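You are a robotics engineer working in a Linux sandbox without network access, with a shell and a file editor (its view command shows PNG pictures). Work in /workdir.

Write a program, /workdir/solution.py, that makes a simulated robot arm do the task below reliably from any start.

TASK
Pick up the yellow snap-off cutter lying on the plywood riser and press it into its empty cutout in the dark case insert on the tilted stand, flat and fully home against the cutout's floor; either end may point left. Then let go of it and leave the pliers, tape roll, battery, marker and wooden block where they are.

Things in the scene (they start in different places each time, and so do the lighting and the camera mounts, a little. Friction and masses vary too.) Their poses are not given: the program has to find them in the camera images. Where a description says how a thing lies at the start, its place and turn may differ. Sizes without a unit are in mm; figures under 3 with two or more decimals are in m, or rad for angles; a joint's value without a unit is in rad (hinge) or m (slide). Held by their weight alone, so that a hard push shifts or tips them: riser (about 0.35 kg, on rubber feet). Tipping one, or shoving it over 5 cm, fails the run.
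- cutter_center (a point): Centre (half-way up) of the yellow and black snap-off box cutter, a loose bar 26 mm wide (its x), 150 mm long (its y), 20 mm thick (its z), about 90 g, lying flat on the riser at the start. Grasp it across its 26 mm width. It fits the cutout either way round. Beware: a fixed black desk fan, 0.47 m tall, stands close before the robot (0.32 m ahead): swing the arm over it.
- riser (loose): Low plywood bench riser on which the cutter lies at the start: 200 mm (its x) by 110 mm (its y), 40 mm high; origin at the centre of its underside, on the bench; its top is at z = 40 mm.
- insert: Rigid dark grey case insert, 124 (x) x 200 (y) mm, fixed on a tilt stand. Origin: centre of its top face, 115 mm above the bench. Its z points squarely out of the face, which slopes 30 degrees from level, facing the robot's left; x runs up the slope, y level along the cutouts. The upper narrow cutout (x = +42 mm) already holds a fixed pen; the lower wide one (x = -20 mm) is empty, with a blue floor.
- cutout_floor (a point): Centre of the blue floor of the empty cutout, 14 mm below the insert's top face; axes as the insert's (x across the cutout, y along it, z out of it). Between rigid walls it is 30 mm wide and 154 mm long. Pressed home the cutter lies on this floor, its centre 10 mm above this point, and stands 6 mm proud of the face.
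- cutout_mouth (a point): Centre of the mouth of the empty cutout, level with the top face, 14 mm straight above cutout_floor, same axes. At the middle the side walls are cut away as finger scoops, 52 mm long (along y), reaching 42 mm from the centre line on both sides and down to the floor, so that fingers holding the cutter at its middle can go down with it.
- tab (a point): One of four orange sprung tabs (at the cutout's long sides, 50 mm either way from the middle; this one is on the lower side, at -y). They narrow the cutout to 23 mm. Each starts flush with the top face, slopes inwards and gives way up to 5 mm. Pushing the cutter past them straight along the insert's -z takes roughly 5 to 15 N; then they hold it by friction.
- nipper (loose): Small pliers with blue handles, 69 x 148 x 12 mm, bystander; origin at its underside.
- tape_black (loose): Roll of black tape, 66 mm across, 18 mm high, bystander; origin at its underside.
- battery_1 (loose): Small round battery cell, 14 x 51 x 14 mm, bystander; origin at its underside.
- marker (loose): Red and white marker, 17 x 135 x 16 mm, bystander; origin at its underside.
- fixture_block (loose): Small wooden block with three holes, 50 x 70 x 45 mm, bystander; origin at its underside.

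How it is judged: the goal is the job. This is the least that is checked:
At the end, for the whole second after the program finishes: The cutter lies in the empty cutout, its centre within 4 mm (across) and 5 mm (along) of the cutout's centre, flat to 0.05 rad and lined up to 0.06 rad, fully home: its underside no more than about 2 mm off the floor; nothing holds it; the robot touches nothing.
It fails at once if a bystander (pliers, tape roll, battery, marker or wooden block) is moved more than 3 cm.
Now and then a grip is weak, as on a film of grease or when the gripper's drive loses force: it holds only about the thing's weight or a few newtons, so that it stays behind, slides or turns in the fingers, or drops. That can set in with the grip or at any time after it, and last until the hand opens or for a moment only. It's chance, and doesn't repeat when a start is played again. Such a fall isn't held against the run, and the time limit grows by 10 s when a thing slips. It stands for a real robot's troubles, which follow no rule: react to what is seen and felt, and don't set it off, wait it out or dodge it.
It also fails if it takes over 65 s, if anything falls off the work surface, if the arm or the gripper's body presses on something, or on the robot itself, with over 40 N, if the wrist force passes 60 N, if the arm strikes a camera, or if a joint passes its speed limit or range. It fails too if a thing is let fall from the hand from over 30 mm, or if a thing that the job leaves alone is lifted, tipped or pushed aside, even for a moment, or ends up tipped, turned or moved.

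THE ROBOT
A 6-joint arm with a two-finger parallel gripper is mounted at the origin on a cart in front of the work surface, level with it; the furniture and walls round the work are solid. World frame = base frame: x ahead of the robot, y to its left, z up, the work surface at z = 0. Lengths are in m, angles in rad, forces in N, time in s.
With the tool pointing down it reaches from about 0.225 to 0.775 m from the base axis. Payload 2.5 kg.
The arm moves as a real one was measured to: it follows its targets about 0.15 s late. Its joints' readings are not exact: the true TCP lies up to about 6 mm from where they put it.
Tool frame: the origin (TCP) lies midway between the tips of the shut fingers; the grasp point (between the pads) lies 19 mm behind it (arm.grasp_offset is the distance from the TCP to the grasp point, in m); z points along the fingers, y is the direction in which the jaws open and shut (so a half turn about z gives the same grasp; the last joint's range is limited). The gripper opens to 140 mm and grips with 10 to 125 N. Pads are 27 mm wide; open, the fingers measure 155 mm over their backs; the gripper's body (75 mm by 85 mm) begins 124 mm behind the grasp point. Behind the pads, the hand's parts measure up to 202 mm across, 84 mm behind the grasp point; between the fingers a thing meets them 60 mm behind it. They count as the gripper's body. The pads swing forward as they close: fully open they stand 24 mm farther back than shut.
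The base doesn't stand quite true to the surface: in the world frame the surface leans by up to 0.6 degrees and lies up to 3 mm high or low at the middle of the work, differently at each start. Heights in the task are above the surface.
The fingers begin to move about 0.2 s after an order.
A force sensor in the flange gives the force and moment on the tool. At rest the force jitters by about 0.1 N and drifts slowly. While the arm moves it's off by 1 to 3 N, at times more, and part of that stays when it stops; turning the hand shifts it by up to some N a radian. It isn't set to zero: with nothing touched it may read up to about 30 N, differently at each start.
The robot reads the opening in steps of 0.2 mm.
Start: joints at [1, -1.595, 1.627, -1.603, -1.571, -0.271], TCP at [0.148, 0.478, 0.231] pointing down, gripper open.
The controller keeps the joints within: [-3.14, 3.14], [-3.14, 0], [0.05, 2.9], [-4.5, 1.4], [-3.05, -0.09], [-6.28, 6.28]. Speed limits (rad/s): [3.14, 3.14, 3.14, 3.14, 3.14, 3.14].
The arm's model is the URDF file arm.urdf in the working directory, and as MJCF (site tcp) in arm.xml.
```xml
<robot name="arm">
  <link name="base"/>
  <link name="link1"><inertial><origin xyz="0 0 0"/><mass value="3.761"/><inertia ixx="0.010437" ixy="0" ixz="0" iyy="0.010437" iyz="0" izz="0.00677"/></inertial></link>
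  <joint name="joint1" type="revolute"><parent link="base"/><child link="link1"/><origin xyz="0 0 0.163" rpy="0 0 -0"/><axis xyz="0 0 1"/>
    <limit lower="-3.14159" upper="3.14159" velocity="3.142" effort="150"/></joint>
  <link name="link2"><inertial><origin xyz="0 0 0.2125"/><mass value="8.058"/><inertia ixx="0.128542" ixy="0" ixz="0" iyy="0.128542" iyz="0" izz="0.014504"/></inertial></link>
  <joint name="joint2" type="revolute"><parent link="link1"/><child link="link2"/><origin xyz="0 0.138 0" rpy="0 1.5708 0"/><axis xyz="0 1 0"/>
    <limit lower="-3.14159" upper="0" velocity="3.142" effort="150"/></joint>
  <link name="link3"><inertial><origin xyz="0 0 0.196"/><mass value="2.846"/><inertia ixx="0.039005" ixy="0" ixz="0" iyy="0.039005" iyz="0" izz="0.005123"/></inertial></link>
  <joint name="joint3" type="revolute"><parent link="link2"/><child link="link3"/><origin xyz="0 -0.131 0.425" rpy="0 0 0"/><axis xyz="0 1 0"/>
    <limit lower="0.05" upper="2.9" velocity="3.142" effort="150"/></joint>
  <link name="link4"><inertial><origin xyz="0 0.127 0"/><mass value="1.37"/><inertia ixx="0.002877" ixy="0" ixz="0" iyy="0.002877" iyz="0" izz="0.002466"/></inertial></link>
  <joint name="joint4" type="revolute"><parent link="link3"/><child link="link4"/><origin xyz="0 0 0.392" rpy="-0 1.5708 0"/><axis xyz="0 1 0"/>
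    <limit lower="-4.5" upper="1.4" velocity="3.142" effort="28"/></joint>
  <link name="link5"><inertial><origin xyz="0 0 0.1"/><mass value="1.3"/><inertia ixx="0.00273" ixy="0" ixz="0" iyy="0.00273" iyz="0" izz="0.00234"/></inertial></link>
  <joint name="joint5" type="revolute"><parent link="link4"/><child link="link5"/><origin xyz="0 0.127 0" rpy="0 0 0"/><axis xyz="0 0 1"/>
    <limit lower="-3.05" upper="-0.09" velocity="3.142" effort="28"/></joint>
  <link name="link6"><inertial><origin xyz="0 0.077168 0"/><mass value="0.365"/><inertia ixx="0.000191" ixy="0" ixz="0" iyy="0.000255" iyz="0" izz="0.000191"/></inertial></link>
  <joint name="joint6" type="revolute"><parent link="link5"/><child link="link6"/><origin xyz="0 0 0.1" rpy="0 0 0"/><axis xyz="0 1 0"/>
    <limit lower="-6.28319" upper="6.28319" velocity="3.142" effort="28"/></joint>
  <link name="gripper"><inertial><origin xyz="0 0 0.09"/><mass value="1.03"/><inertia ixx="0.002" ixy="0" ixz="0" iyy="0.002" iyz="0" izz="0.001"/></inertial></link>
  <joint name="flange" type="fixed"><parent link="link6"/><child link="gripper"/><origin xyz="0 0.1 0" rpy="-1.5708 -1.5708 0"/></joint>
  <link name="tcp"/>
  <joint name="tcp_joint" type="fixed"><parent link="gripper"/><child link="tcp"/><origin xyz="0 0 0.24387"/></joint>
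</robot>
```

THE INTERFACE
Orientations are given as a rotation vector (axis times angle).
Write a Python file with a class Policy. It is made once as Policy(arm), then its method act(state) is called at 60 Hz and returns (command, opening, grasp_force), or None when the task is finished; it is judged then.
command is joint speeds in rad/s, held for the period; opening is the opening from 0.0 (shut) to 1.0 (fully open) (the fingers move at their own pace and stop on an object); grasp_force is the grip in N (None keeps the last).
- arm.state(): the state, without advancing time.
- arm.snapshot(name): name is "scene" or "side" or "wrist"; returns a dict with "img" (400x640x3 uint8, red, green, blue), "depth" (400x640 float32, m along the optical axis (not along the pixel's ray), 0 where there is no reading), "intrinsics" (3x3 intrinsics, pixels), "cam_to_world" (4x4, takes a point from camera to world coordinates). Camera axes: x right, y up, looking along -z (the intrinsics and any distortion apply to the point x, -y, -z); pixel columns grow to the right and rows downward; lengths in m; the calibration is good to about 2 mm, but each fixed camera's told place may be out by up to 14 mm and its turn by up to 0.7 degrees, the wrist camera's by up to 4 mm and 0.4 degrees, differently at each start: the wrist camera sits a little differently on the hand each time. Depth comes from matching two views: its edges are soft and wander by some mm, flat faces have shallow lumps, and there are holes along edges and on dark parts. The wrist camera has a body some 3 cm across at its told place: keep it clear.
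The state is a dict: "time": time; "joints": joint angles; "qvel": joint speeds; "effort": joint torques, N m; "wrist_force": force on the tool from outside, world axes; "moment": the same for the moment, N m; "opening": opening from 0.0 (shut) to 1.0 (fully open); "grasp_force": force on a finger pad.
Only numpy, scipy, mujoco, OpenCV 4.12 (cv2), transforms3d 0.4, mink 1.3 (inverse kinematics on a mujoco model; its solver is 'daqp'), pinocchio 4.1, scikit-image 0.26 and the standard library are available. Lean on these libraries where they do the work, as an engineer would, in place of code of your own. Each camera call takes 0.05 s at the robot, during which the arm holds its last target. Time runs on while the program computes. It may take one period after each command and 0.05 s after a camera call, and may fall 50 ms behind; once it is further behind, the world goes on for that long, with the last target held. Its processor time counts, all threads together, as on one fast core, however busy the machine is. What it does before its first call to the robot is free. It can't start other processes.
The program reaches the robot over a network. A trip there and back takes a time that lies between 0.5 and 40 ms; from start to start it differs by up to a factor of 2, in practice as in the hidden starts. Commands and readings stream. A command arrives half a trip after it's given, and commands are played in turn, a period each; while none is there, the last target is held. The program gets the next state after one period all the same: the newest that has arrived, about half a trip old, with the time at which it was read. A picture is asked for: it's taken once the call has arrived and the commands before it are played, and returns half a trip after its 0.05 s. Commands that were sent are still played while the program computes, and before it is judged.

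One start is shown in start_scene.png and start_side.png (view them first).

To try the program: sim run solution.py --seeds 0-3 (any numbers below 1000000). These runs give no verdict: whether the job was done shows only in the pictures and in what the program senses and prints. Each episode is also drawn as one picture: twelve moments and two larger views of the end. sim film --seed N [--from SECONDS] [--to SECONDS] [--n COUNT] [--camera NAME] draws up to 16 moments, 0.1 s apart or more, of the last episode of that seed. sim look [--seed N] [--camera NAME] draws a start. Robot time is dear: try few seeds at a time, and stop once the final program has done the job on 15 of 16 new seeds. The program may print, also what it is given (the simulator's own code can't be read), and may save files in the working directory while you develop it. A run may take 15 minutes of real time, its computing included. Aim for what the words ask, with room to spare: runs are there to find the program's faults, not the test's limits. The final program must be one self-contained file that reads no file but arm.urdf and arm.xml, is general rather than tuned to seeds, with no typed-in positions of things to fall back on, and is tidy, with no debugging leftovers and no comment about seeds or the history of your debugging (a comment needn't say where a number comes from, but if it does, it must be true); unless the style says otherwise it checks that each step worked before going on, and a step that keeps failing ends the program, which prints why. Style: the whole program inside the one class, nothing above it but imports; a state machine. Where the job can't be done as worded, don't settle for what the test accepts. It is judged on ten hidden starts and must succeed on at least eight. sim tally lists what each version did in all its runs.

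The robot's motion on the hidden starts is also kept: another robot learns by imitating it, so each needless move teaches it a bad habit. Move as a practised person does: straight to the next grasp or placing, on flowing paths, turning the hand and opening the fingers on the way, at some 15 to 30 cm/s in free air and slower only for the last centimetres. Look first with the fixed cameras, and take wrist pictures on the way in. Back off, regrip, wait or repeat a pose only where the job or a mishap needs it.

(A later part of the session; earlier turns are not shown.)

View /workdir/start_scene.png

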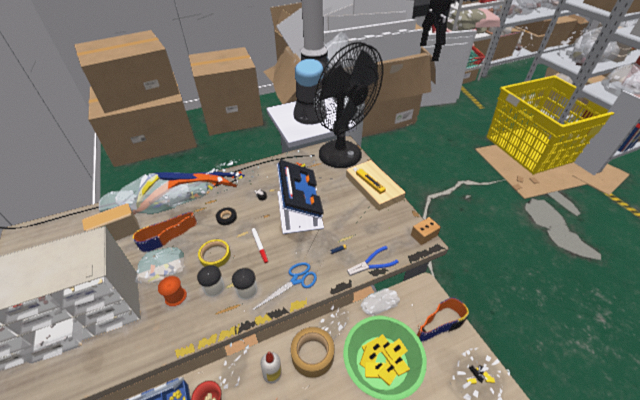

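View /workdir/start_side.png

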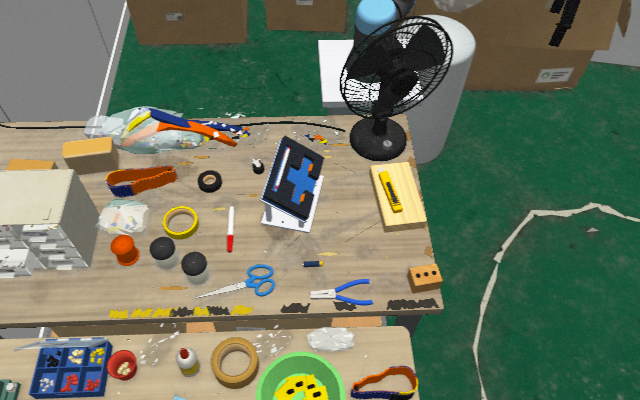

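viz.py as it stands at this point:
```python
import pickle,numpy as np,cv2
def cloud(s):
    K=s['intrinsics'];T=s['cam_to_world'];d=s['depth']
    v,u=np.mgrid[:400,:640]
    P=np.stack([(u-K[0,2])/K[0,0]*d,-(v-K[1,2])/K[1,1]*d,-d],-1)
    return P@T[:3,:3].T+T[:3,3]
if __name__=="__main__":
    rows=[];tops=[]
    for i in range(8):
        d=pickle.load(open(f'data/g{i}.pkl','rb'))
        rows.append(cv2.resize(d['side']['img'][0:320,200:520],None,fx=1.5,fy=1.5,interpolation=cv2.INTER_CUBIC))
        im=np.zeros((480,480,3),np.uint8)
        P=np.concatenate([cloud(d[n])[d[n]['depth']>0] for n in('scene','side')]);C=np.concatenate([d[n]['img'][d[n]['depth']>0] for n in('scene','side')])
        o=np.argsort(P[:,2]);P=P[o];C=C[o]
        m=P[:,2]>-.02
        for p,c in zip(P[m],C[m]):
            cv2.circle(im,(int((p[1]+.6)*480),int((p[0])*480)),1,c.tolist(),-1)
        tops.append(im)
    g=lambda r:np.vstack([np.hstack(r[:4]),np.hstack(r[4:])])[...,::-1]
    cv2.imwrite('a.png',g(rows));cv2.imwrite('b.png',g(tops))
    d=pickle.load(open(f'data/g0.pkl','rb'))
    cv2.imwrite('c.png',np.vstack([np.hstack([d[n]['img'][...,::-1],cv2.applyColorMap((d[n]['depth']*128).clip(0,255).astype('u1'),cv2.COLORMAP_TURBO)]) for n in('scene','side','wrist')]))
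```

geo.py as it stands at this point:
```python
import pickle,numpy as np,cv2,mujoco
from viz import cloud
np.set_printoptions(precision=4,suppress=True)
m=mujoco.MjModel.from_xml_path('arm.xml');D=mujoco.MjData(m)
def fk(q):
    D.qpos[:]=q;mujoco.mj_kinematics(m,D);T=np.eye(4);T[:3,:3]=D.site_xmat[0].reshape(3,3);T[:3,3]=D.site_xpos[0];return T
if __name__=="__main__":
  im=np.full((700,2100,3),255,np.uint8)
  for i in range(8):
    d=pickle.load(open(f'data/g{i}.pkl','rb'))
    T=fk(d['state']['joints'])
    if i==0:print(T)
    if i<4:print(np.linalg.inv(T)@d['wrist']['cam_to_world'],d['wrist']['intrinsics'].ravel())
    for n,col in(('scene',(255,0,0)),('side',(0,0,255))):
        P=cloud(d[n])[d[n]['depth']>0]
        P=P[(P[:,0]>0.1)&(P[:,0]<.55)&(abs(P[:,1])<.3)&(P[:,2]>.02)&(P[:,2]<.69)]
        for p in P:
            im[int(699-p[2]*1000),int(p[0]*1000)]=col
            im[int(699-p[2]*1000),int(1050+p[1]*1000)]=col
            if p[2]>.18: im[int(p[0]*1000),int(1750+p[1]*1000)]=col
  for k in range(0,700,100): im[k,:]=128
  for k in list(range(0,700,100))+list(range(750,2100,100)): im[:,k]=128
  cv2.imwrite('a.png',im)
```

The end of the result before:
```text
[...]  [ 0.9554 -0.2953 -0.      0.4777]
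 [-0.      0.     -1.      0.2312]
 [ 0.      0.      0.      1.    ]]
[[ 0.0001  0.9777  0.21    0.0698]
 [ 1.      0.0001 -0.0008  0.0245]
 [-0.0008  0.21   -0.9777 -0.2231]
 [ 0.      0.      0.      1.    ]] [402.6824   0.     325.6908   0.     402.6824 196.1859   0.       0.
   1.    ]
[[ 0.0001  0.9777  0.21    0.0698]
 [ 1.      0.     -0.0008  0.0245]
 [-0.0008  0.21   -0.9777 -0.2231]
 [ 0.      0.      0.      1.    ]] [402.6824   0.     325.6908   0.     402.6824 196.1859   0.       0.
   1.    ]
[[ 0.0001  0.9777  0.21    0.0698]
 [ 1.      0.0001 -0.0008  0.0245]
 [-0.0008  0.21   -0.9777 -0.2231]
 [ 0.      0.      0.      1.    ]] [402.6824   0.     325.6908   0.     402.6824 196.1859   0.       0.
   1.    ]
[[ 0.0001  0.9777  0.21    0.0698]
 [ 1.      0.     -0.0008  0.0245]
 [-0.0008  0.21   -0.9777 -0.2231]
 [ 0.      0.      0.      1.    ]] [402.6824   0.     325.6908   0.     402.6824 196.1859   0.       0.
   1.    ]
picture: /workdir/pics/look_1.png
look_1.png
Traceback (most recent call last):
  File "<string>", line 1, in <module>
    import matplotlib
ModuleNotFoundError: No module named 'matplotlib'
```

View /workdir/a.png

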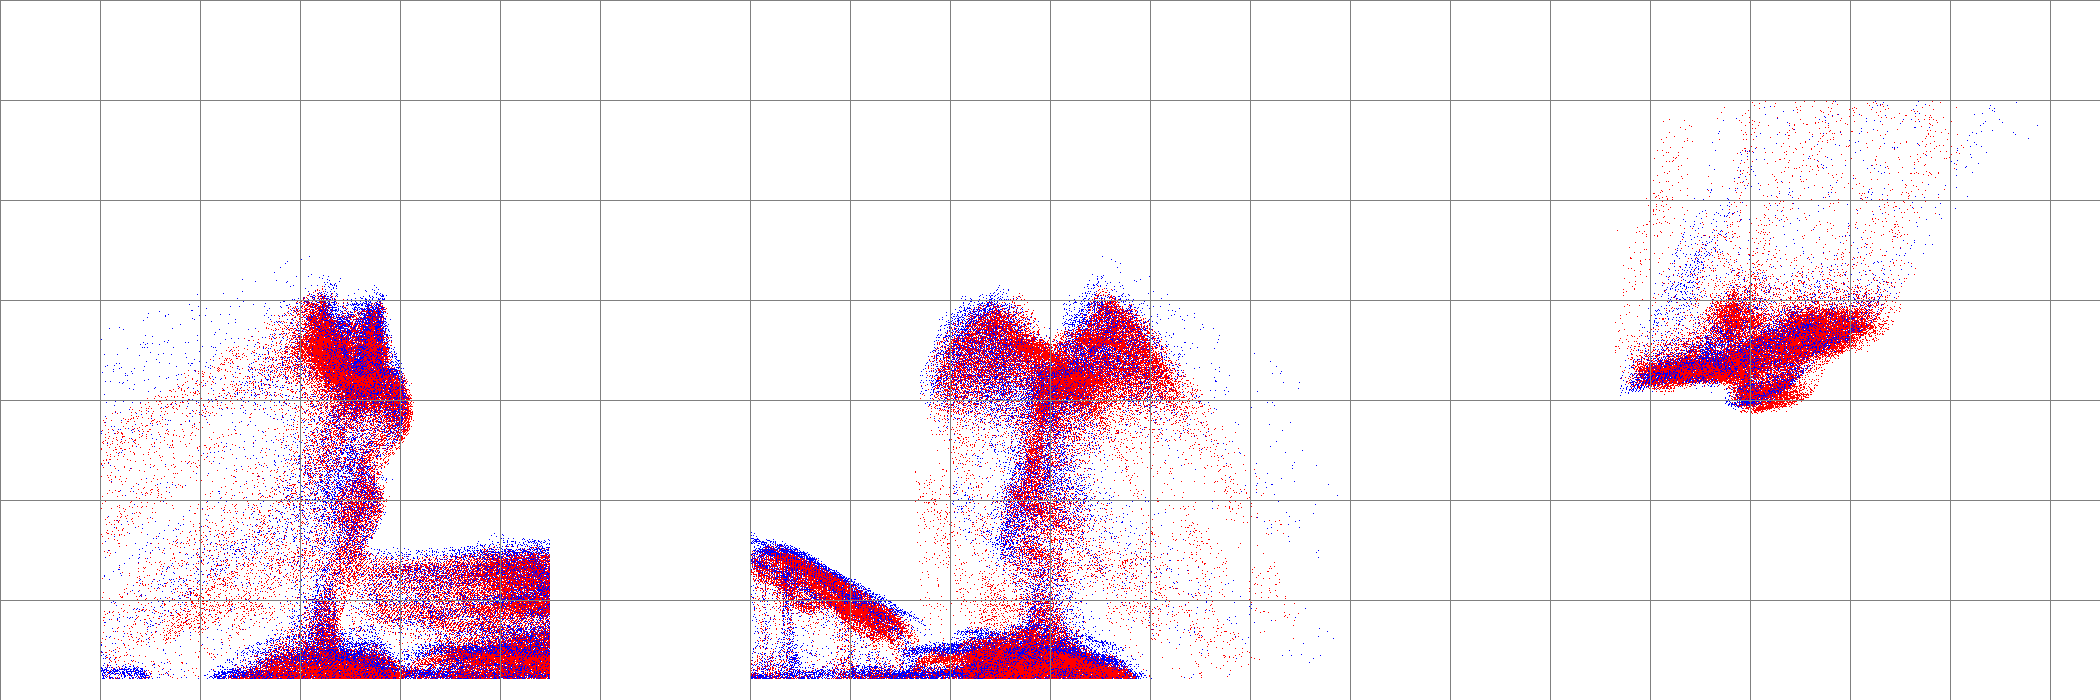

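```bash
cd /workdir; cat > fan.py <<'E'
import pickle,numpy as np,cv2
def proj(s,P):
    T=s['cam_to_world'];K=s['intrinsics'];c=(P-T[:3,3])@T[:3,:3]
    return np.stack([K[0,2]+K[0,0]*c[:,0]/-c[:,2],K[1,2]+K[1,1]*c[:,1]/c[:,2]],1)
ims=[]
for i in (0,1):
  d=pickle.load(open(f'data/g{i}.pkl','rb'));r=[]
  for n,(x0,y0) in(('scene',(260,10)),('side',(320,0))):
    im=cv2.resize(d[n]['img'][y0:y0+180,x0:x0+180,::-1],None,fx=5,fy=5,interpolation=cv2.INTER_CUBIC)
    a=np.linspace(0,6.283,60);yaw=.27
    nn=np.array([np.cos(yaw),np.sin(yaw),0]);t=np.array([-np.sin(yaw),np.cos(yaw),0])
    for off,R,col in((0,.155,(0,0,255)),):
        P=np.array([.345,.005,.315])+off*nn+R*(np.cos(a)[:,None]*t+np.sin(a)[:,None]*[0,0,1])
        for p in (proj(d[n],P)-[x0,y0]+.5)*5: cv2.circle(im,tuple(p.astype(int).tolist()),3,col,-1)
    r.append(im)
  ims.append(np.hstack(r))
cv2.imwrite('a.png',np.vstack(ims))
E
python fan.py
```

View /workdir/a.png

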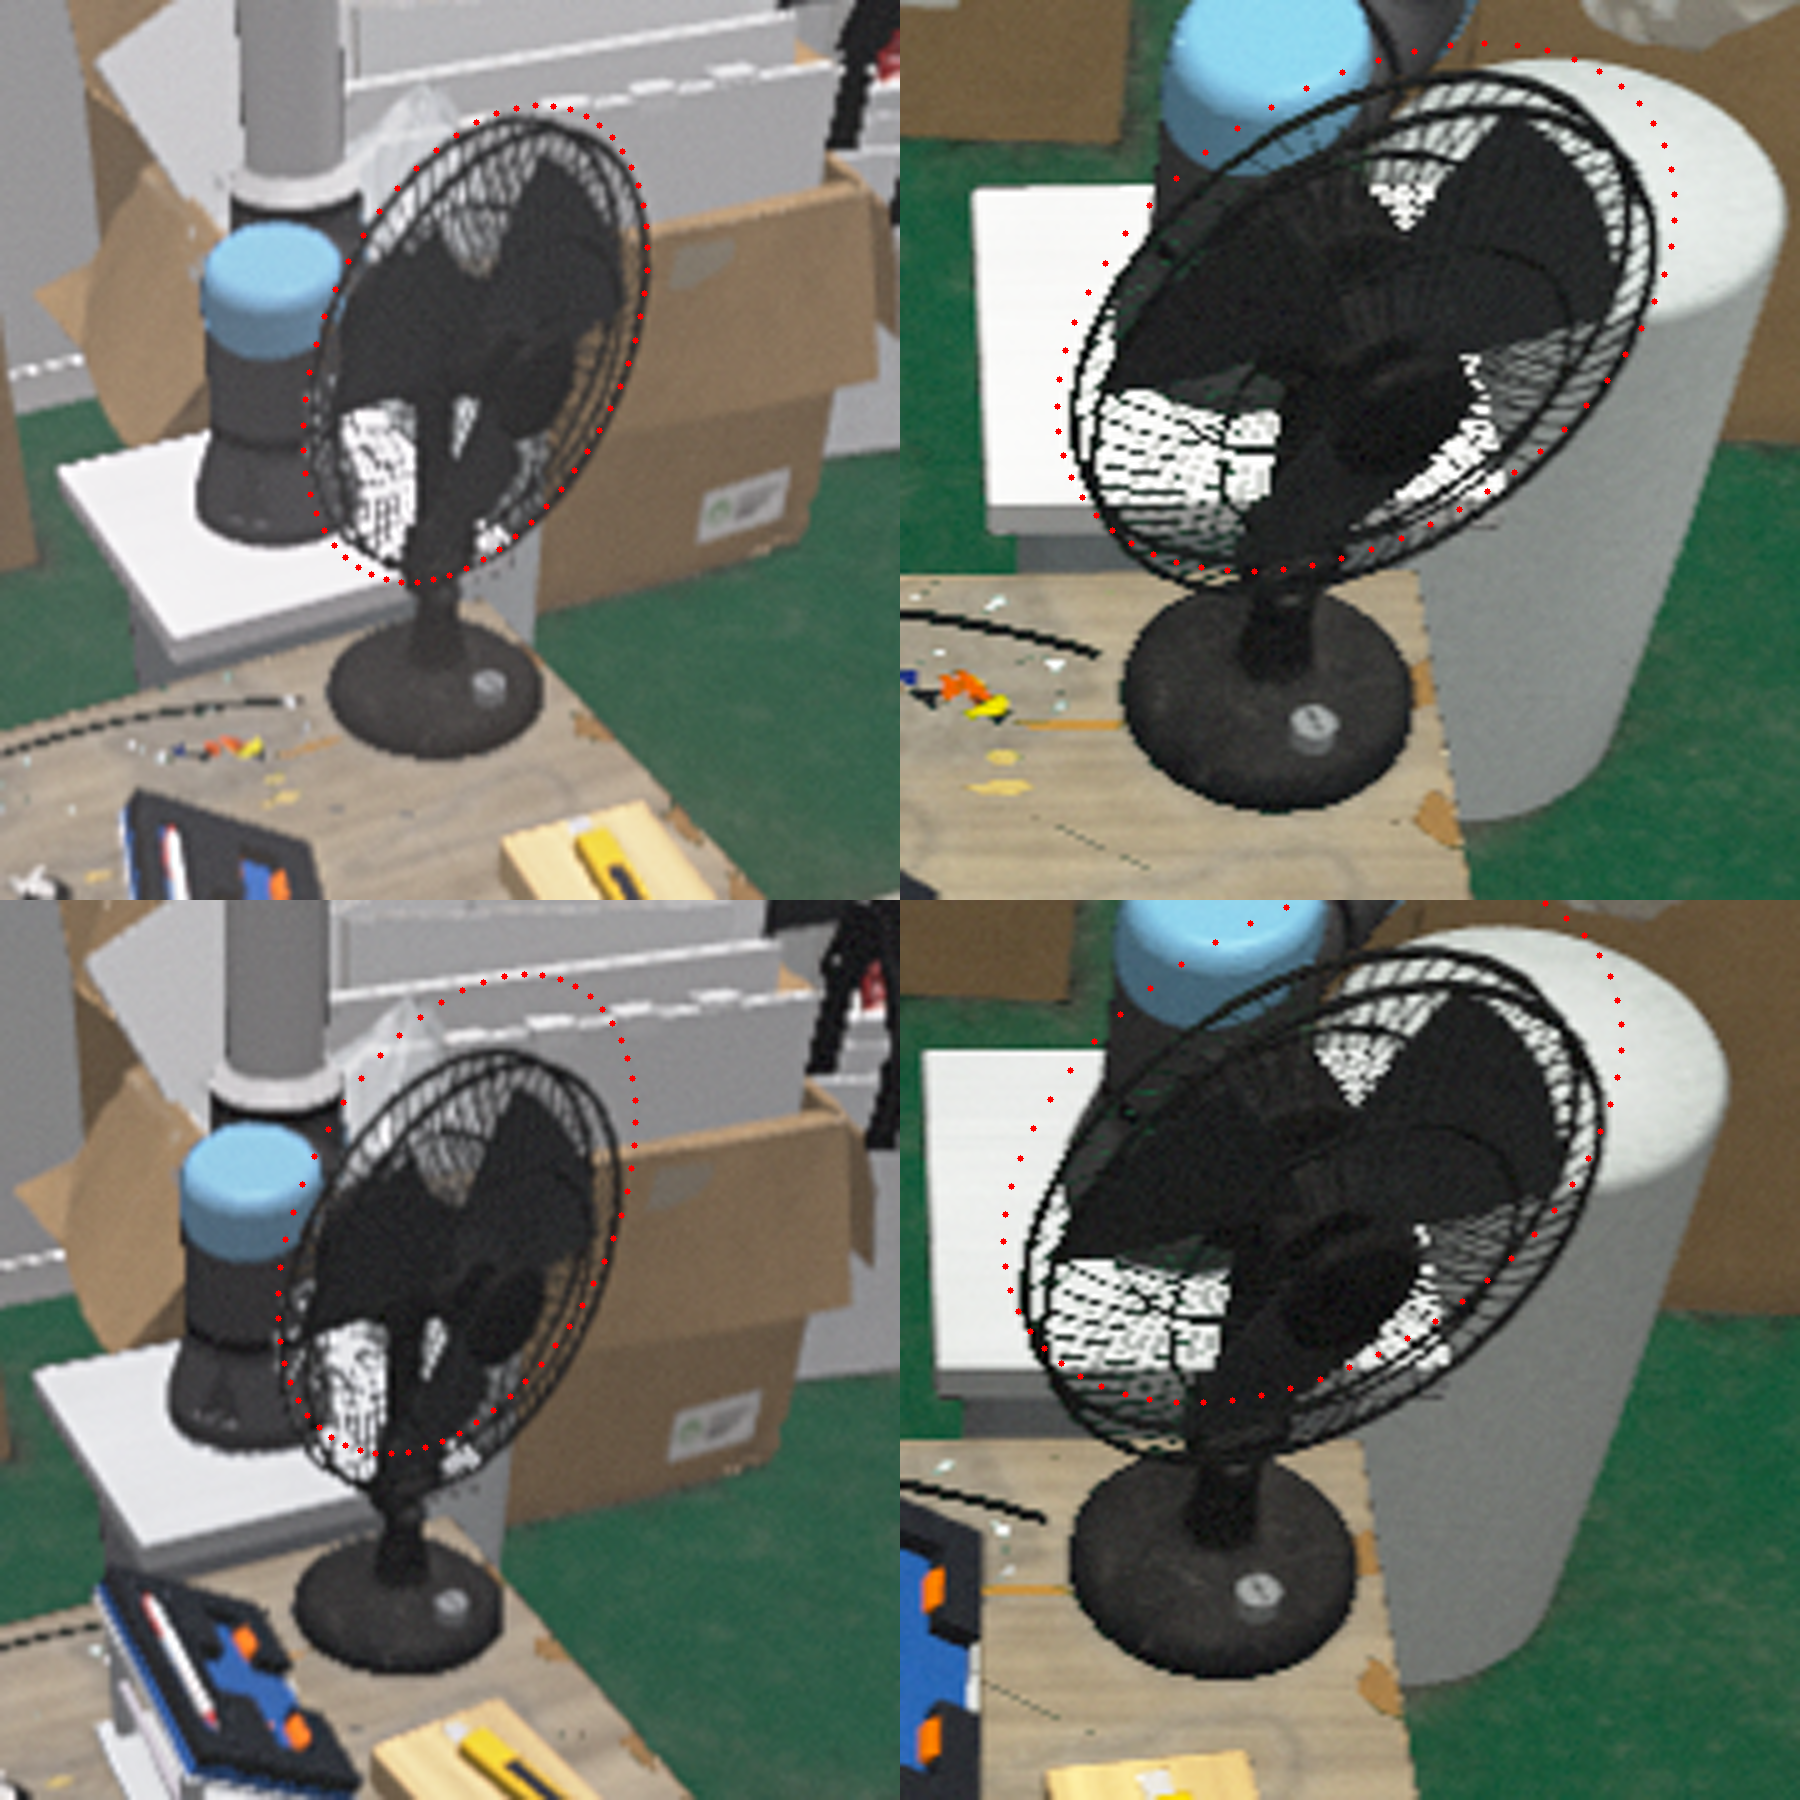

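```bash
cd /workdir; cat > kin.py <<'E'
import pickle,numpy as np,cv2,mujoco
from viz import cloud
from geo import m,D,fk
from scipy.spatial.transform import Rotation as R
def ik(T,q):
    q=q.copy();J=np.zeros((6,6))
    for _ in range(60):
        C=fk(q);e=np.r_[T[:3,3]-C[:3,3],R.from_matrix(T[:3,:3]@C[:3,:3].T).as_rotvec()]
        if abs(e).max()<1e-6:break
        mujoco.mj_comPos(m,D);mujoco.mj_jacSite(m,D,J[:3],J[3:],0)
        dq=np.linalg.solve(J.T@J+1e-5*np.eye(6),J.T@e);q+=dq*min(1,.4/abs(dq).max())
    return q
caps=[(2,(0,0,0),(0,0,.425),.055),(3,(0,0,0),(0,0,.392),.042),(4,(0,-.02,0),(0,.12,0),.042),(5,(0,0,-.01),(0,0,.11),.042),(6,(0,-.02,0),(0,.1,0),.042),(7,(0,0,0),(0,0,.1),.05),(7,(0,-.08,.14),(0,.08,.14),.025),(7,(.07,.025,.02),(.07,-.025,.02),.025)]
def fan(P,c=np.array([.345,.005,.305]),yaw=.27):
    n=np.array([np.cos(yaw),np.sin(yaw),0]);d=P-c;a=d@n;r=np.linalg.norm(d-a[:,None]*n,axis=1)
    cyl=lambda h,Rr,o:np.hypot(np.maximum(abs(a-o)-h,0),np.maximum(r-Rr,0))
    return np.minimum(cyl(.04,.165,0),cyl(.04,.05,.04))
def clear(q):
    fk(q);o=[]
    for b,p0,p1,r in caps:
        P=np.linspace(p0,p1,12)@D.xmat[b].reshape(3,3).T+D.xpos[b];o.append(fan(P).min()-r)
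    return np.array(o)
def coarse(s):
    P=cloud(s);h=cv2.cvtColor(s['img'],cv2.COLOR_RGB2HSV);ok=(s['depth']>0)&(P[...,0]>.3)&(P[...,0]<.8)&(P[...,1]>-.45)&(P[...,1]<.15)
    y=ok&(h[...,0]>20)&(h[...,0]<34)&(h[...,1]>190)&(P[...,2]>.025)&(P[...,2]<.1)
    b=ok&(h[...,0]>100)&(h[...,0]<115)&(h[...,1]>140)&(h[...,2]>100)&(P[...,2]>.06)&(P[...,2]<.15)
    out=[]
    for k in(y,b):
        n,l,st,_=cv2.connectedComponentsWithStats(cv2.dilate(k.astype('u1'),np.ones((3,3))));i=1+st[1:,4].argmax()
        Q=P[k&(l==i)];c=Q.mean(0);v=np.linalg.svd((Q-c)[:,:2],full_matrices=False)[2][0];out.append(np.r_[c,np.arctan(v[1]/v[0])])
    return out
if __name__=="__main__":
  q0=np.array([-.3,-1.4,1.8,-2,-1.57,-.3])
  for i in range(8):
    d=pickle.load(open(f'data/g{i}.pkl','rb'))
    a,b=coarse(d['side']);print(i,a,b,*coarse(d['scene']))
    for nm,p,roll in(('cut',a,0),('ins',b,np.pi/6)):
        o=[]
        for pitch in(0,10,15,20,25,30,35):
            T=np.eye(4);T[:3,:3]=(R.from_euler('z',p[3])*R.from_euler('x',-roll)*R.from_euler('y',np.radians(pitch))*R.from_euler('x',np.pi)).as_matrix();T[:3,3]=p[:3]-[0,0,.008*(roll==0)]
            c=clear(ik(T,q0));o.append(f'{c.min()*1000:.0f}({c.argmin()})')
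        print('   ',nm,o)
E
python kin.py
```

```text
0 [ 0.6144 -0.0205  0.0598 -0.1488] [ 0.5883 -0.2628  0.0957 -0.2838] [ 0.5615 -0.0239  0.0804  0.    ] [ 0.589  -0.2631  0.1144 -0.2523]
    cut ['-33(1)', '-16(1)', '-13(1)', '-15(1)', '-40(0)', '-55(0)', '-55(0)']
    ins ['-6(1)', '5(1)', '-15(0)', '-41(0)', '-55(0)', '-55(0)', '-55(0)']
1 [ 0.5876 -0.0372  0.0462  0.2091] [ 0.4573 -0.1884  0.0848 -0.1033] [ 0.5795 -0.0464  0.0427  0.2135] [ 0.4534 -0.1909  0.0838 -0.1119]
    cut ['-39(1)', '-27(1)', '-25(1)', '-25(1)', '-30(1)', '-38(1)', '-55(0)']
    ins ['-42(1)', '-42(1)', '-41(1)', '-30(1)', '-21(1)', '-15(1)', '-12(1)']
2 [ 0.5606  0.0194  0.0392 -0.0251] [ 0.5146 -0.1882  0.0745 -0.2351] [ 0.539   0.0138  0.0531 -0.0105] [ 0.4971 -0.1833  0.0871 -0.3579]
    cut ['-42(1)', '-42(1)', '-42(1)', '-37(1)', '-36(1)', '-40(1)', '-43(0)']
    ins ['-42(1)', '-32(1)', '-22(1)', '-14(1)', '-11(1)', '-20(0)', '-47(0)']
3 [0.5496 0.0056 0.0536 0.3773] [ 0.6002 -0.1875  0.0945  0.0467] [0.5489 0.0024 0.0458 0.3995] [ 0.6344 -0.2472  0.1145  0.2115]
    cut ['-42(1)', '-42(1)', '-41(1)', '-37(1)', '-36(1)', '-39(1)', '-42(1)']
    ins ['-42(1)', '-31(1)', '-24(1)', '-21(1)', '-23(1)', '-47(0)', '-55(0)']
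4 [ 0.5393 -0.0382  0.0617 -0.3877] [ 0.5774 -0.2291  0.1004 -0.2523] [ 0.4807 -0.0213  0.0674 -0.4717] [ 0.5648 -0.2214  0.1055 -0.2727]
    cut ['-42(2)', '-14(1)', '-4(1)', '1(1)', '3(1)', '-2(0)', '-30(0)']
    ins ['-17(1)', '-0(1)', '2(1)', '-21(0)', '-48(0)', '-55(0)', '-55(0)']
5 [ 0.506  -0.0671  0.0543 -0.3101] [ 0.5818 -0.2538  0.0912 -0.1372] [ 0.4846 -0.0743  0.0646 -0.4091] [ 0.5856 -0.2598  0.1003 -0.1826]
    cut ['-42(2)', '-20(2)', '-5(1)', '2(1)', '5(1)', '5(1)', '-12(0)']
    ins ['-20(1)', '-4(1)', '-1(1)', '-15(0)', '-42(0)', '-55(0)', '-55(0)']
6 [ 0.5609 -0.0646  0.0505 -0.3747] [ 0.5413 -0.2099  0.0912 -0.1657] [ 0.5195 -0.0693  0.0601 -0.4578] [ 0.5367 -0.2233  0.0985 -0.1208]
    cut ['-32(1)', '-7(1)', '0(1)', '3(1)', '-1(0)', '-29(0)', '-51(0)']
    ins ['-42(1)', '-18(1)', '-10(1)', '-5(1)', '-5(1)', '-33(0)', '-55(0)']
7 [ 0.5903 -0.0381  0.0575 -0.0544] [ 0.4497 -0.2084  0.0952 -0.2238] [ 0.5553 -0.0337  0.0608 -0.2464] [ 0.4476 -0.1997  0.1012 -0.2356]
    cut ['-32(1)', '-15(1)', '-11(1)', '-12(1)', '-19(0)', '-50(0)', '-55(0)']
    ins ['-42(1)', '-42(2)', '-17(1)', '-7(1)', '-0(1)', '3(1)', '4(1)']
```

```bash
cd /workdir; cat > mksurvey.py <<'E'
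from kin import *
def look(eye,tgt,xh):
    z=np.array(tgt,float)-eye;z/=np.linalg.norm(z);x=np.array(xh,float);x-=z*(x@z);x/=np.linalg.norm(x)
    C=np.eye(4);C[:3,:3]=np.c_[np.cross(z,x),x,-z];C[:3,3]=eye
    X=np.array([[0,.9777,.21,.0698],[1,0,0,.0245],[0,.21,-.9777,-.2231],[0,0,0,1]])
    T=C@np.linalg.inv(X);u,_,v=np.linalg.svd(T[:3,:3]);T[:3,:3]=u@v;return T
q=np.array([1,-1.595,1.627,-1.603,-1.571,-.271]);Q=[]
for eye,t,xh in [((.25,.55,.42),(.34,0,.36),(0,0,1)),((.45,.5,.5),(.34,0,.36),(0,0,1)),((.42,.25,.8),(.32,0,.3),(0,-1,0)),((.45,0,.82),(.30,0,.3),(1,0,0)),((.66,0,.55),(.6,-.05,0),(1,0,0)),((.66,-.1,.5),(.58,-.25,.1),(1,0,0))]:
    T=look(np.array(eye),t,xh);q2=ik(T,q)
    print(q2,abs(fk(q2)-T).max().round(4),T[:3,3],min(clear(x).min() for x in np.linspace(q,q2,30)),min(fan(fk(x)[None,:3,3])[0] for x in np.linspace(q,q2,30)));q=q2;Q.append(q.round(4).tolist())
open('survey.py','w').write(f'''
import numpy as np,pickle
class Policy:
    def __init__(s,arm):
        s.arm=arm;s.g=s.run();s.out=[];s.log=[]
    def act(s,st):
        s.st=st;return next(s.g,None)
    def run(s):
        q=s.st['joints'].copy()
        for g in np.array({Q}):
            n=int(60*max(1.2,abs(g-q).max()*1.6));q0=q.copy()
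            for k in range(1,n+40):
                u=min(1,k/n);qn=q0+(g-q0)*(u**3*(10-15*u+6*u*u))
                s.log.append((s.st,q.copy()))
                yield (qn-q)*60,.4,None
                q=qn
            s.out.append((s.arm.snapshot('wrist'),s.st))
        pickle.dump((s.out,s.log),open('data/survey.pkl','wb'))
''')
E
python mksurvey.py
```

```text
[ 1.0144 -0.7113  0.72    0.1295 -2.2846  3.2324] 0.0 [0.3112 0.3278 0.3738] 0.142409095198296 0.15283195832969268
[ 0.7189 -0.4109 -0.08    0.4222 -2.2051  3.1008] 0.0303 [0.4269 0.281  0.418 ] 0.05705383642955609 0.11056676877753358
[ 0.4676 -0.9351 -0.0971 -0.043  -2.0751  2.0999] 0.0519 [0.4012 0.1667 0.581 ] 0.026766855318806772 0.08058390276896892
[-0.2883 -1.3201  0.1552 -0.3396 -1.5905 -0.2877] 0.0171 [0.3649 0.0245 0.6023] 0.052199702740232494 0.08596670691110217
[-0.1737 -1.3862  1.2126 -1.5149 -1.6417 -0.1825] 0.0 [0.6136 0.0037 0.3196] 0.11020147265596492 0.09361175181746403
[-0.29   -1.3775  1.3538 -1.6805 -1.9058 -0.3174] 0.0 [ 0.5961 -0.156   0.2808] 0.08628921707439982 0.16948604111516943
```

```bash
cd /workdir; python - <<'E'
s=open('mksurvey.py').read()
a=s.index('for eye,t,xh in');b=s.index('\n',a)
s=s[:a]+"for eye,t,xh in [((.2,.5,.48),(.34,0,.28),(1,0,0)),((.36,.42,.56),(.34,0,.3),(1,0,0)),((.5,.22,.72),(.36,0,.25),(1,0,0)),((.53,0,.72),(.36,0,.25),(1,0,0)),((.66,0,.46),(.6,-.03,0),(1,0,0)),((.66,-.1,.42),(.58,-.25,.1),(1,0,0))]:"+s[b:]
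open('mksurvey.py','w').write(s)
E
python mksurvey.py
```

```text
[ 1.1974 -1.258   1.2425 -0.4837 -2.3759  1.374 ] 0.0 [0.2379 0.2949 0.3716] 0.18614887792329024 0.14658308477072818
[ 0.8648 -1.2735  1.0222 -0.5261 -2.3093  1.0908] 0.0 [0.3292 0.2359 0.4172] 0.16610859688720508 0.08818731793713308
[ 0.3368 -1.252   0.4709 -0.5838 -1.9632  0.3895] 0.0 [0.4187 0.1493 0.5111] 0.1522833225487623 0.07752659538203792
[-0.233  -1.3601  0.5511 -0.63   -1.602  -0.2309] 0.0 [0.4307 0.0245 0.5084] 0.1277694067342575 0.06132300717899753
[-0.1777 -1.3944  1.4399 -1.7088 -1.6202 -0.1826] 0.0 [0.6087 0.0096 0.2308] 0.062123207983616986 0.06132300717899753
[-0.2726 -1.3534  1.5323 -1.8636 -1.9951 -0.2947] 0.0 [ 0.5877 -0.1722  0.2083] 0.03552885703384403 0.17187123197206033
```

```bash
cd /workdir; sim run survey.py --seeds 1; python - <<'E'
import pickle,numpy as np,cv2
o,l=pickle.load(open('data/survey.pkl','rb'))
I=[cv2.resize(s['img'][...,::-1],None,fx=1.5,fy=1.5) for s,_ in o]
cv2.imwrite('a.png',np.vstack([np.hstack(I[i:i+2]) for i in(0,2,4)]))
E
```

View /workdir/a.png

```text
seed 1: ran (14.63 s)
  peaks (forces smoothed over 0.04 s; joint_speed as a share of its limit): {'wrist_N': 1.47, 'joint_speed': 0.37}
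seed 1 drawn, picture: /workdir/pics/film_9_1.png
1 run
```

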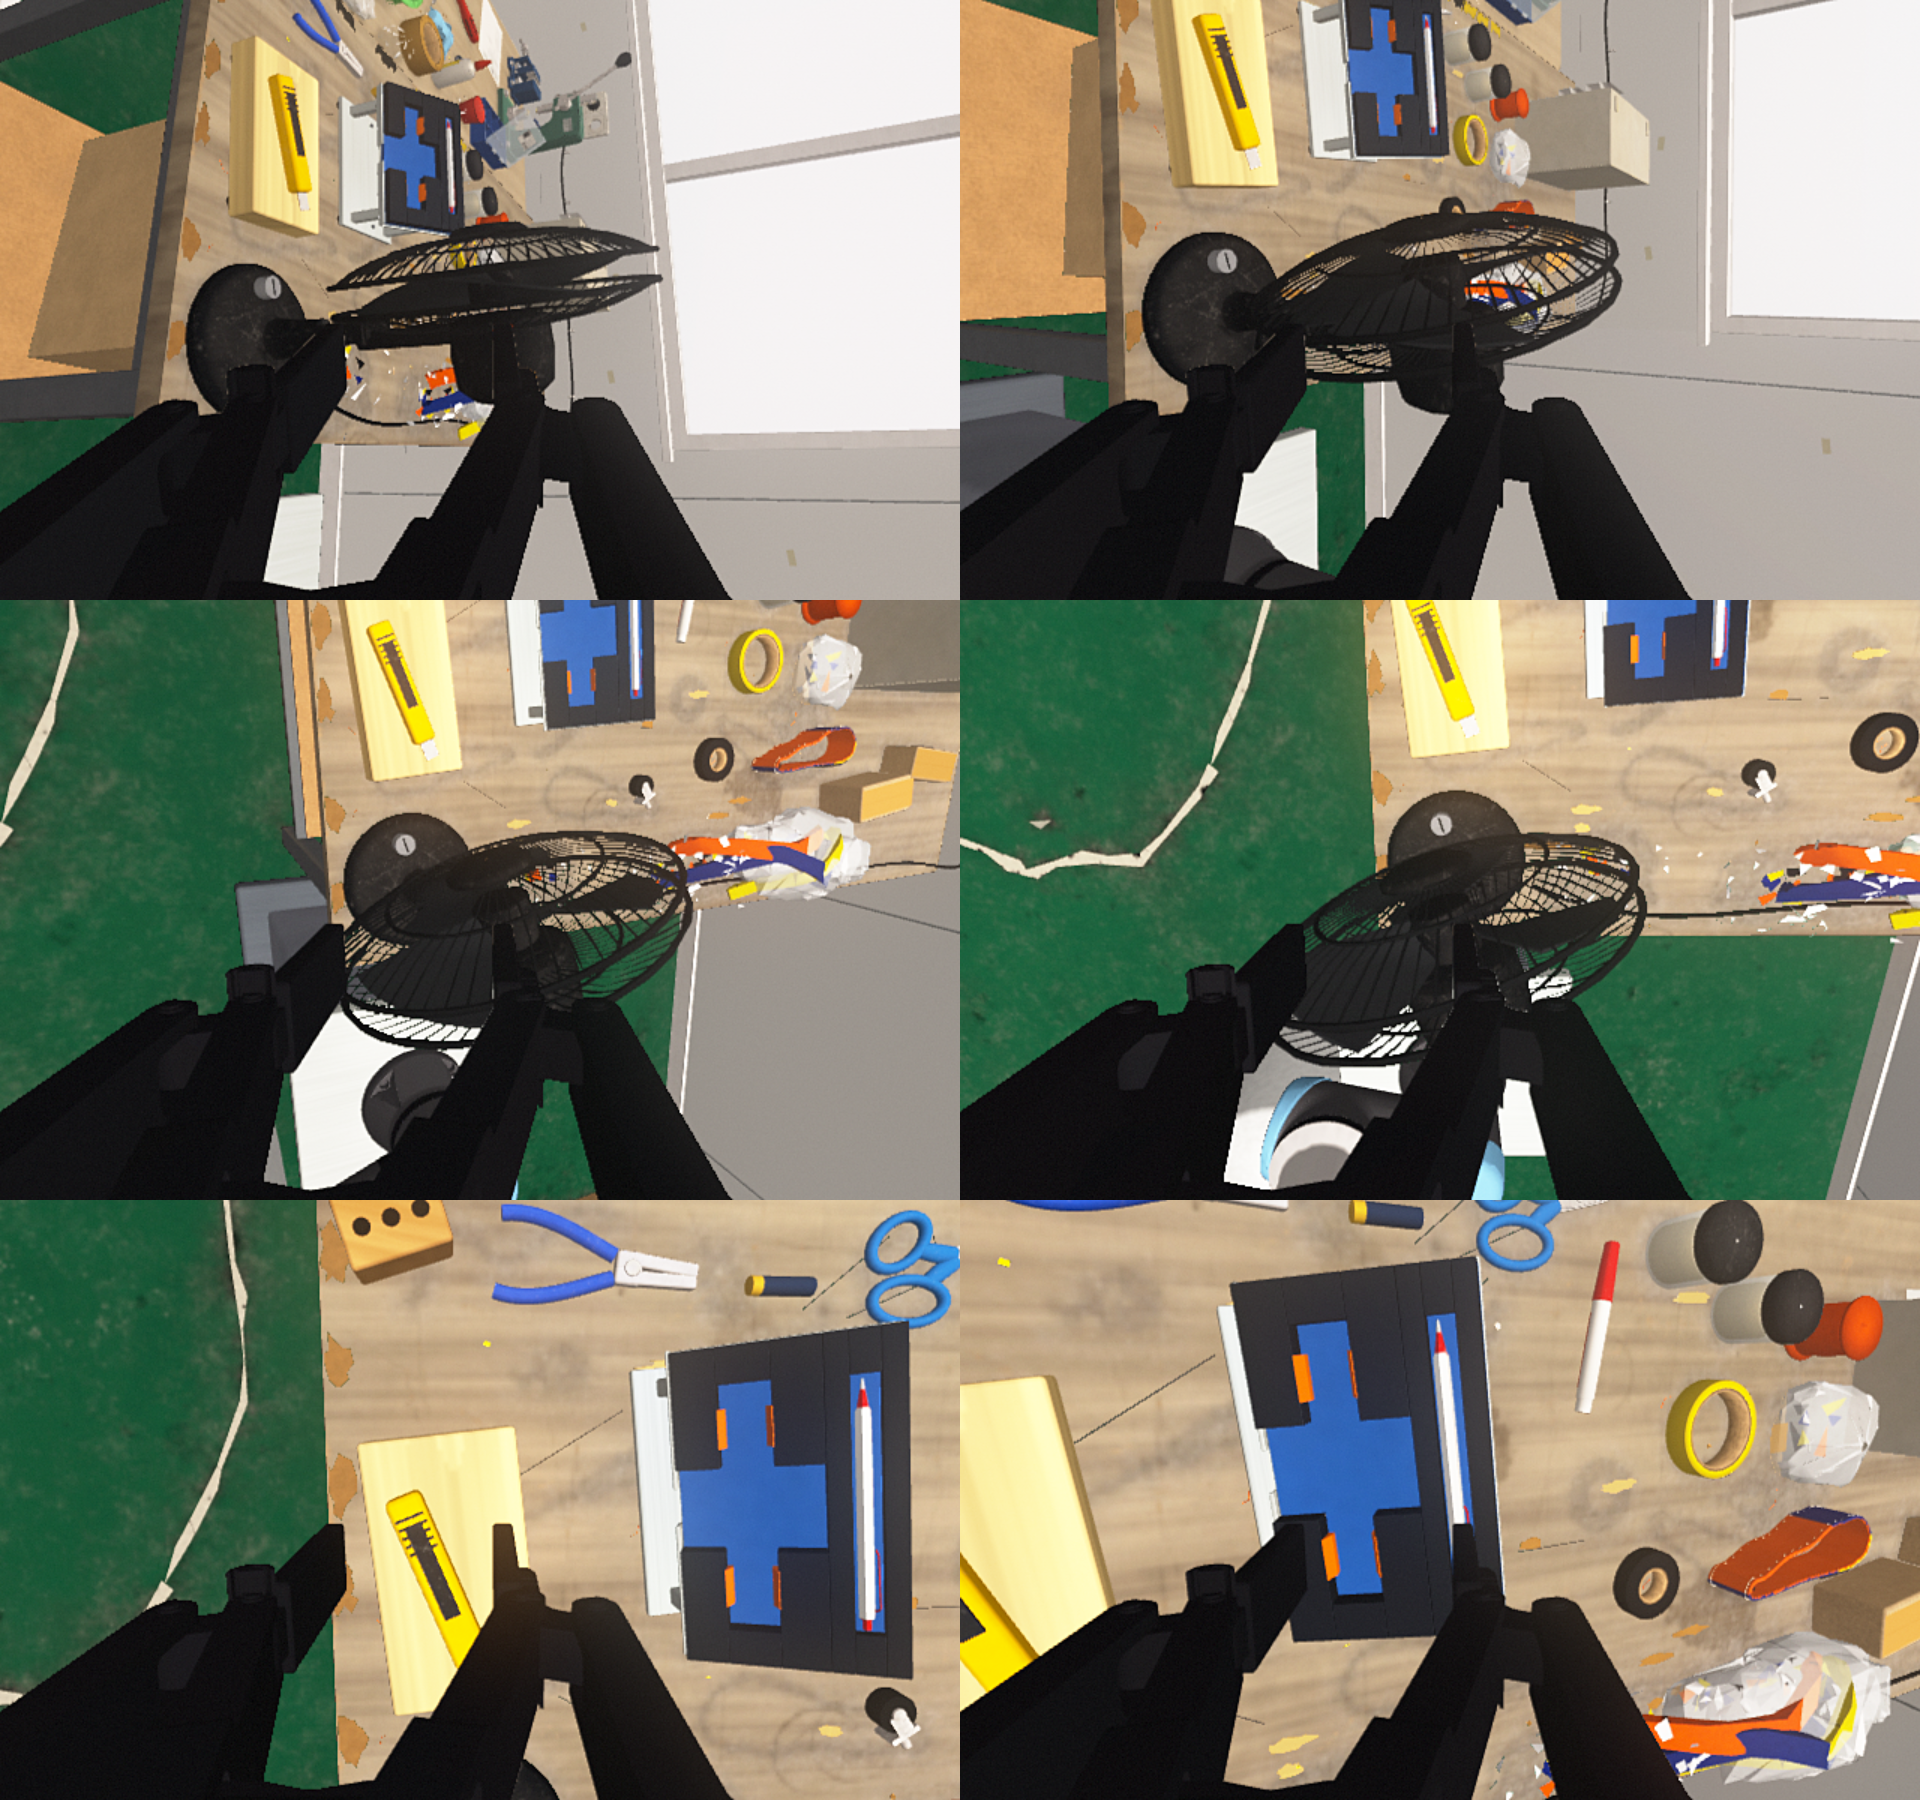

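```bash
cd /workdir; cat > fan2.py <<'E'
import pickle,numpy as np,cv2
from scipy.optimize import least_squares
from scipy.spatial import cKDTree
from fan import proj
o,l=pickle.load(open('data/survey.pkl','rb'))
def ring(p,k,n=2000):
    c=p[:3];yaw,pit,R,g=p[3:];a=np.linspace(0,6.283,n)
    nn=np.array([np.cos(yaw)*np.cos(pit),np.sin(yaw)*np.cos(pit),np.sin(pit)]);t=np.array([-np.sin(yaw),np.cos(yaw),0]);u=np.cross(nn,t)
    return c+k*g/2*nn+R*(np.cos(a)[:,None]*t+np.sin(a)[:,None]*u)
pts={0:{1:[(659,248),(328,289)],-1:[(661,277),(333,320)]},1:{1:[(1617,250),(1520,213)],-1:[(1620,283),(1340,378)]},2:{1:[(686,875),(590,833),(342,975)],-1:[(691,910),(440,1046),(345,1005)]},3:{1:[(1638,872),(1570,834)],-1:[(1645,908),(1350,1063),(1600,985)]}}
def res(p):
    r=[]
    for i in pts:
        for k in pts[i]:
            u=(np.array(pts[i][k])-[960*(i%2),600*(i//2)])/1.5
            r+=list(cKDTree(proj(o[i][0],ring(p,k))).query(u)[0])
    return r
s=least_squares(res,[.345,.005,.305,.27,0,.15,.03],diff_step=1e-3,x_scale=[.01,.01,.01,.1,.1,.01,.01]);print(s.x,np.round(s.fun,1))
I=[]
for i in range(4):
    im=cv2.resize((255*(o[i][0]['img'][...,::-1]/255)**.6).astype('u1'),None,fx=1.5,fy=1.5)
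    for k in(1,-1):
        for p in proj(o[i][0],ring(s.x,k,80))*1.5:cv2.circle(im,tuple(p.astype(int).tolist()),2,(0,0,255) if k>0 else (0,255,0),-1)
    I.append(im)
cv2.imwrite('a.png',np.vstack([np.hstack(I[i:i+2]) for i in(0,2)]))
# tracking lag
t=np.array([a['time'] for a,_ in l]);q=np.array([a['joints'] for a,_ in l]);c=np.array([b for _,b in l])
for k in range(0,150,8):print(round(t[k],3),(q[k]-q[0])[5].round(4),(c[k]-q[0])[5].round(4))
from geo import fk
for s_,st in o: print((np.linalg.inv(fk(st['joints']))@s_['cam_to_world'])[:3].ravel(), st['wrist_force'],st['opening'])
E
python fan2.py
```

View /workdir/a.png

```text
[ 3.49961424e-01 -9.85985146e-05  2.87643452e-01  3.10662026e-01
 -6.37462673e-03  1.46718307e-01  3.04325909e-02] [1.1 2.6 2.6 1.3 0.2 5.1 0.2 1.  0.1 1.3 4.6 0.9 0.4 1.8 0.5 1.  2.  0.8
 3.2]
0.0 0.0 0.0
0.133 0.0001 0.002
0.267 0.0035 0.0149
0.4 0.0175 0.0461
0.533 0.0492 0.1002
0.667 0.1031 0.1787
0.8 0.1809 0.2809
0.933 0.282 0.4042
1.067 0.4039 0.5441
1.2 0.5424 0.6955
1.333 0.6923 0.8521
1.467 0.8475 1.0075
1.6 1.0017 1.1553
1.733 1.1485 1.2896
1.867 1.2822 1.4053
2.0 1.3978 1.4989
2.133 1.4915 1.5682
2.267 1.5614 1.6134
2.4 1.6077 1.6371
[ 0.0001  0.9777  0.21    0.0698  1.      0.     -0.0008  0.0245 -0.0008
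  0.21   -0.9777 -0.2231] [-8.0003 -1.4824 -3.104 ] 0.39978571428571424
[ 0.0001  0.9777  0.21    0.0698  1.      0.     -0.0008  0.0245 -0.0008
  0.21   -0.9777 -0.2231] [-6.9778 -1.1054 -1.5676] 0.39978571428571424
[ 0.0001  0.9777  0.21    0.0698  1.      0.     -0.0008  0.0245 -0.0008
  0.21   -0.9777 -0.2231] [-5.0454 -3.8685 -1.667 ] 0.39978571428571424
[ 0.0001  0.9777  0.21    0.0698  1.      0.0001 -0.0008  0.0245 -0.0008
  0.21   -0.9777 -0.2231] [-5.5348 -6.3416 -2.522 ] 0.39978571428571424
[ 0.0001  0.9777  0.21    0.0698  1.      0.     -0.0008  0.0245 -0.0008
  0.21   -0.9777 -0.2231] [-5.2918 -6.5264 -2.7525] 0.39978571428571424
[ 0.0001  0.9777  0.21    0.0698  1.      0.0001 -0.0008  0.0245 -0.0008
  0.21   -0.9777 -0.2231] [-5.4757 -4.2353 -1.5173] 0.39978571428571424
```

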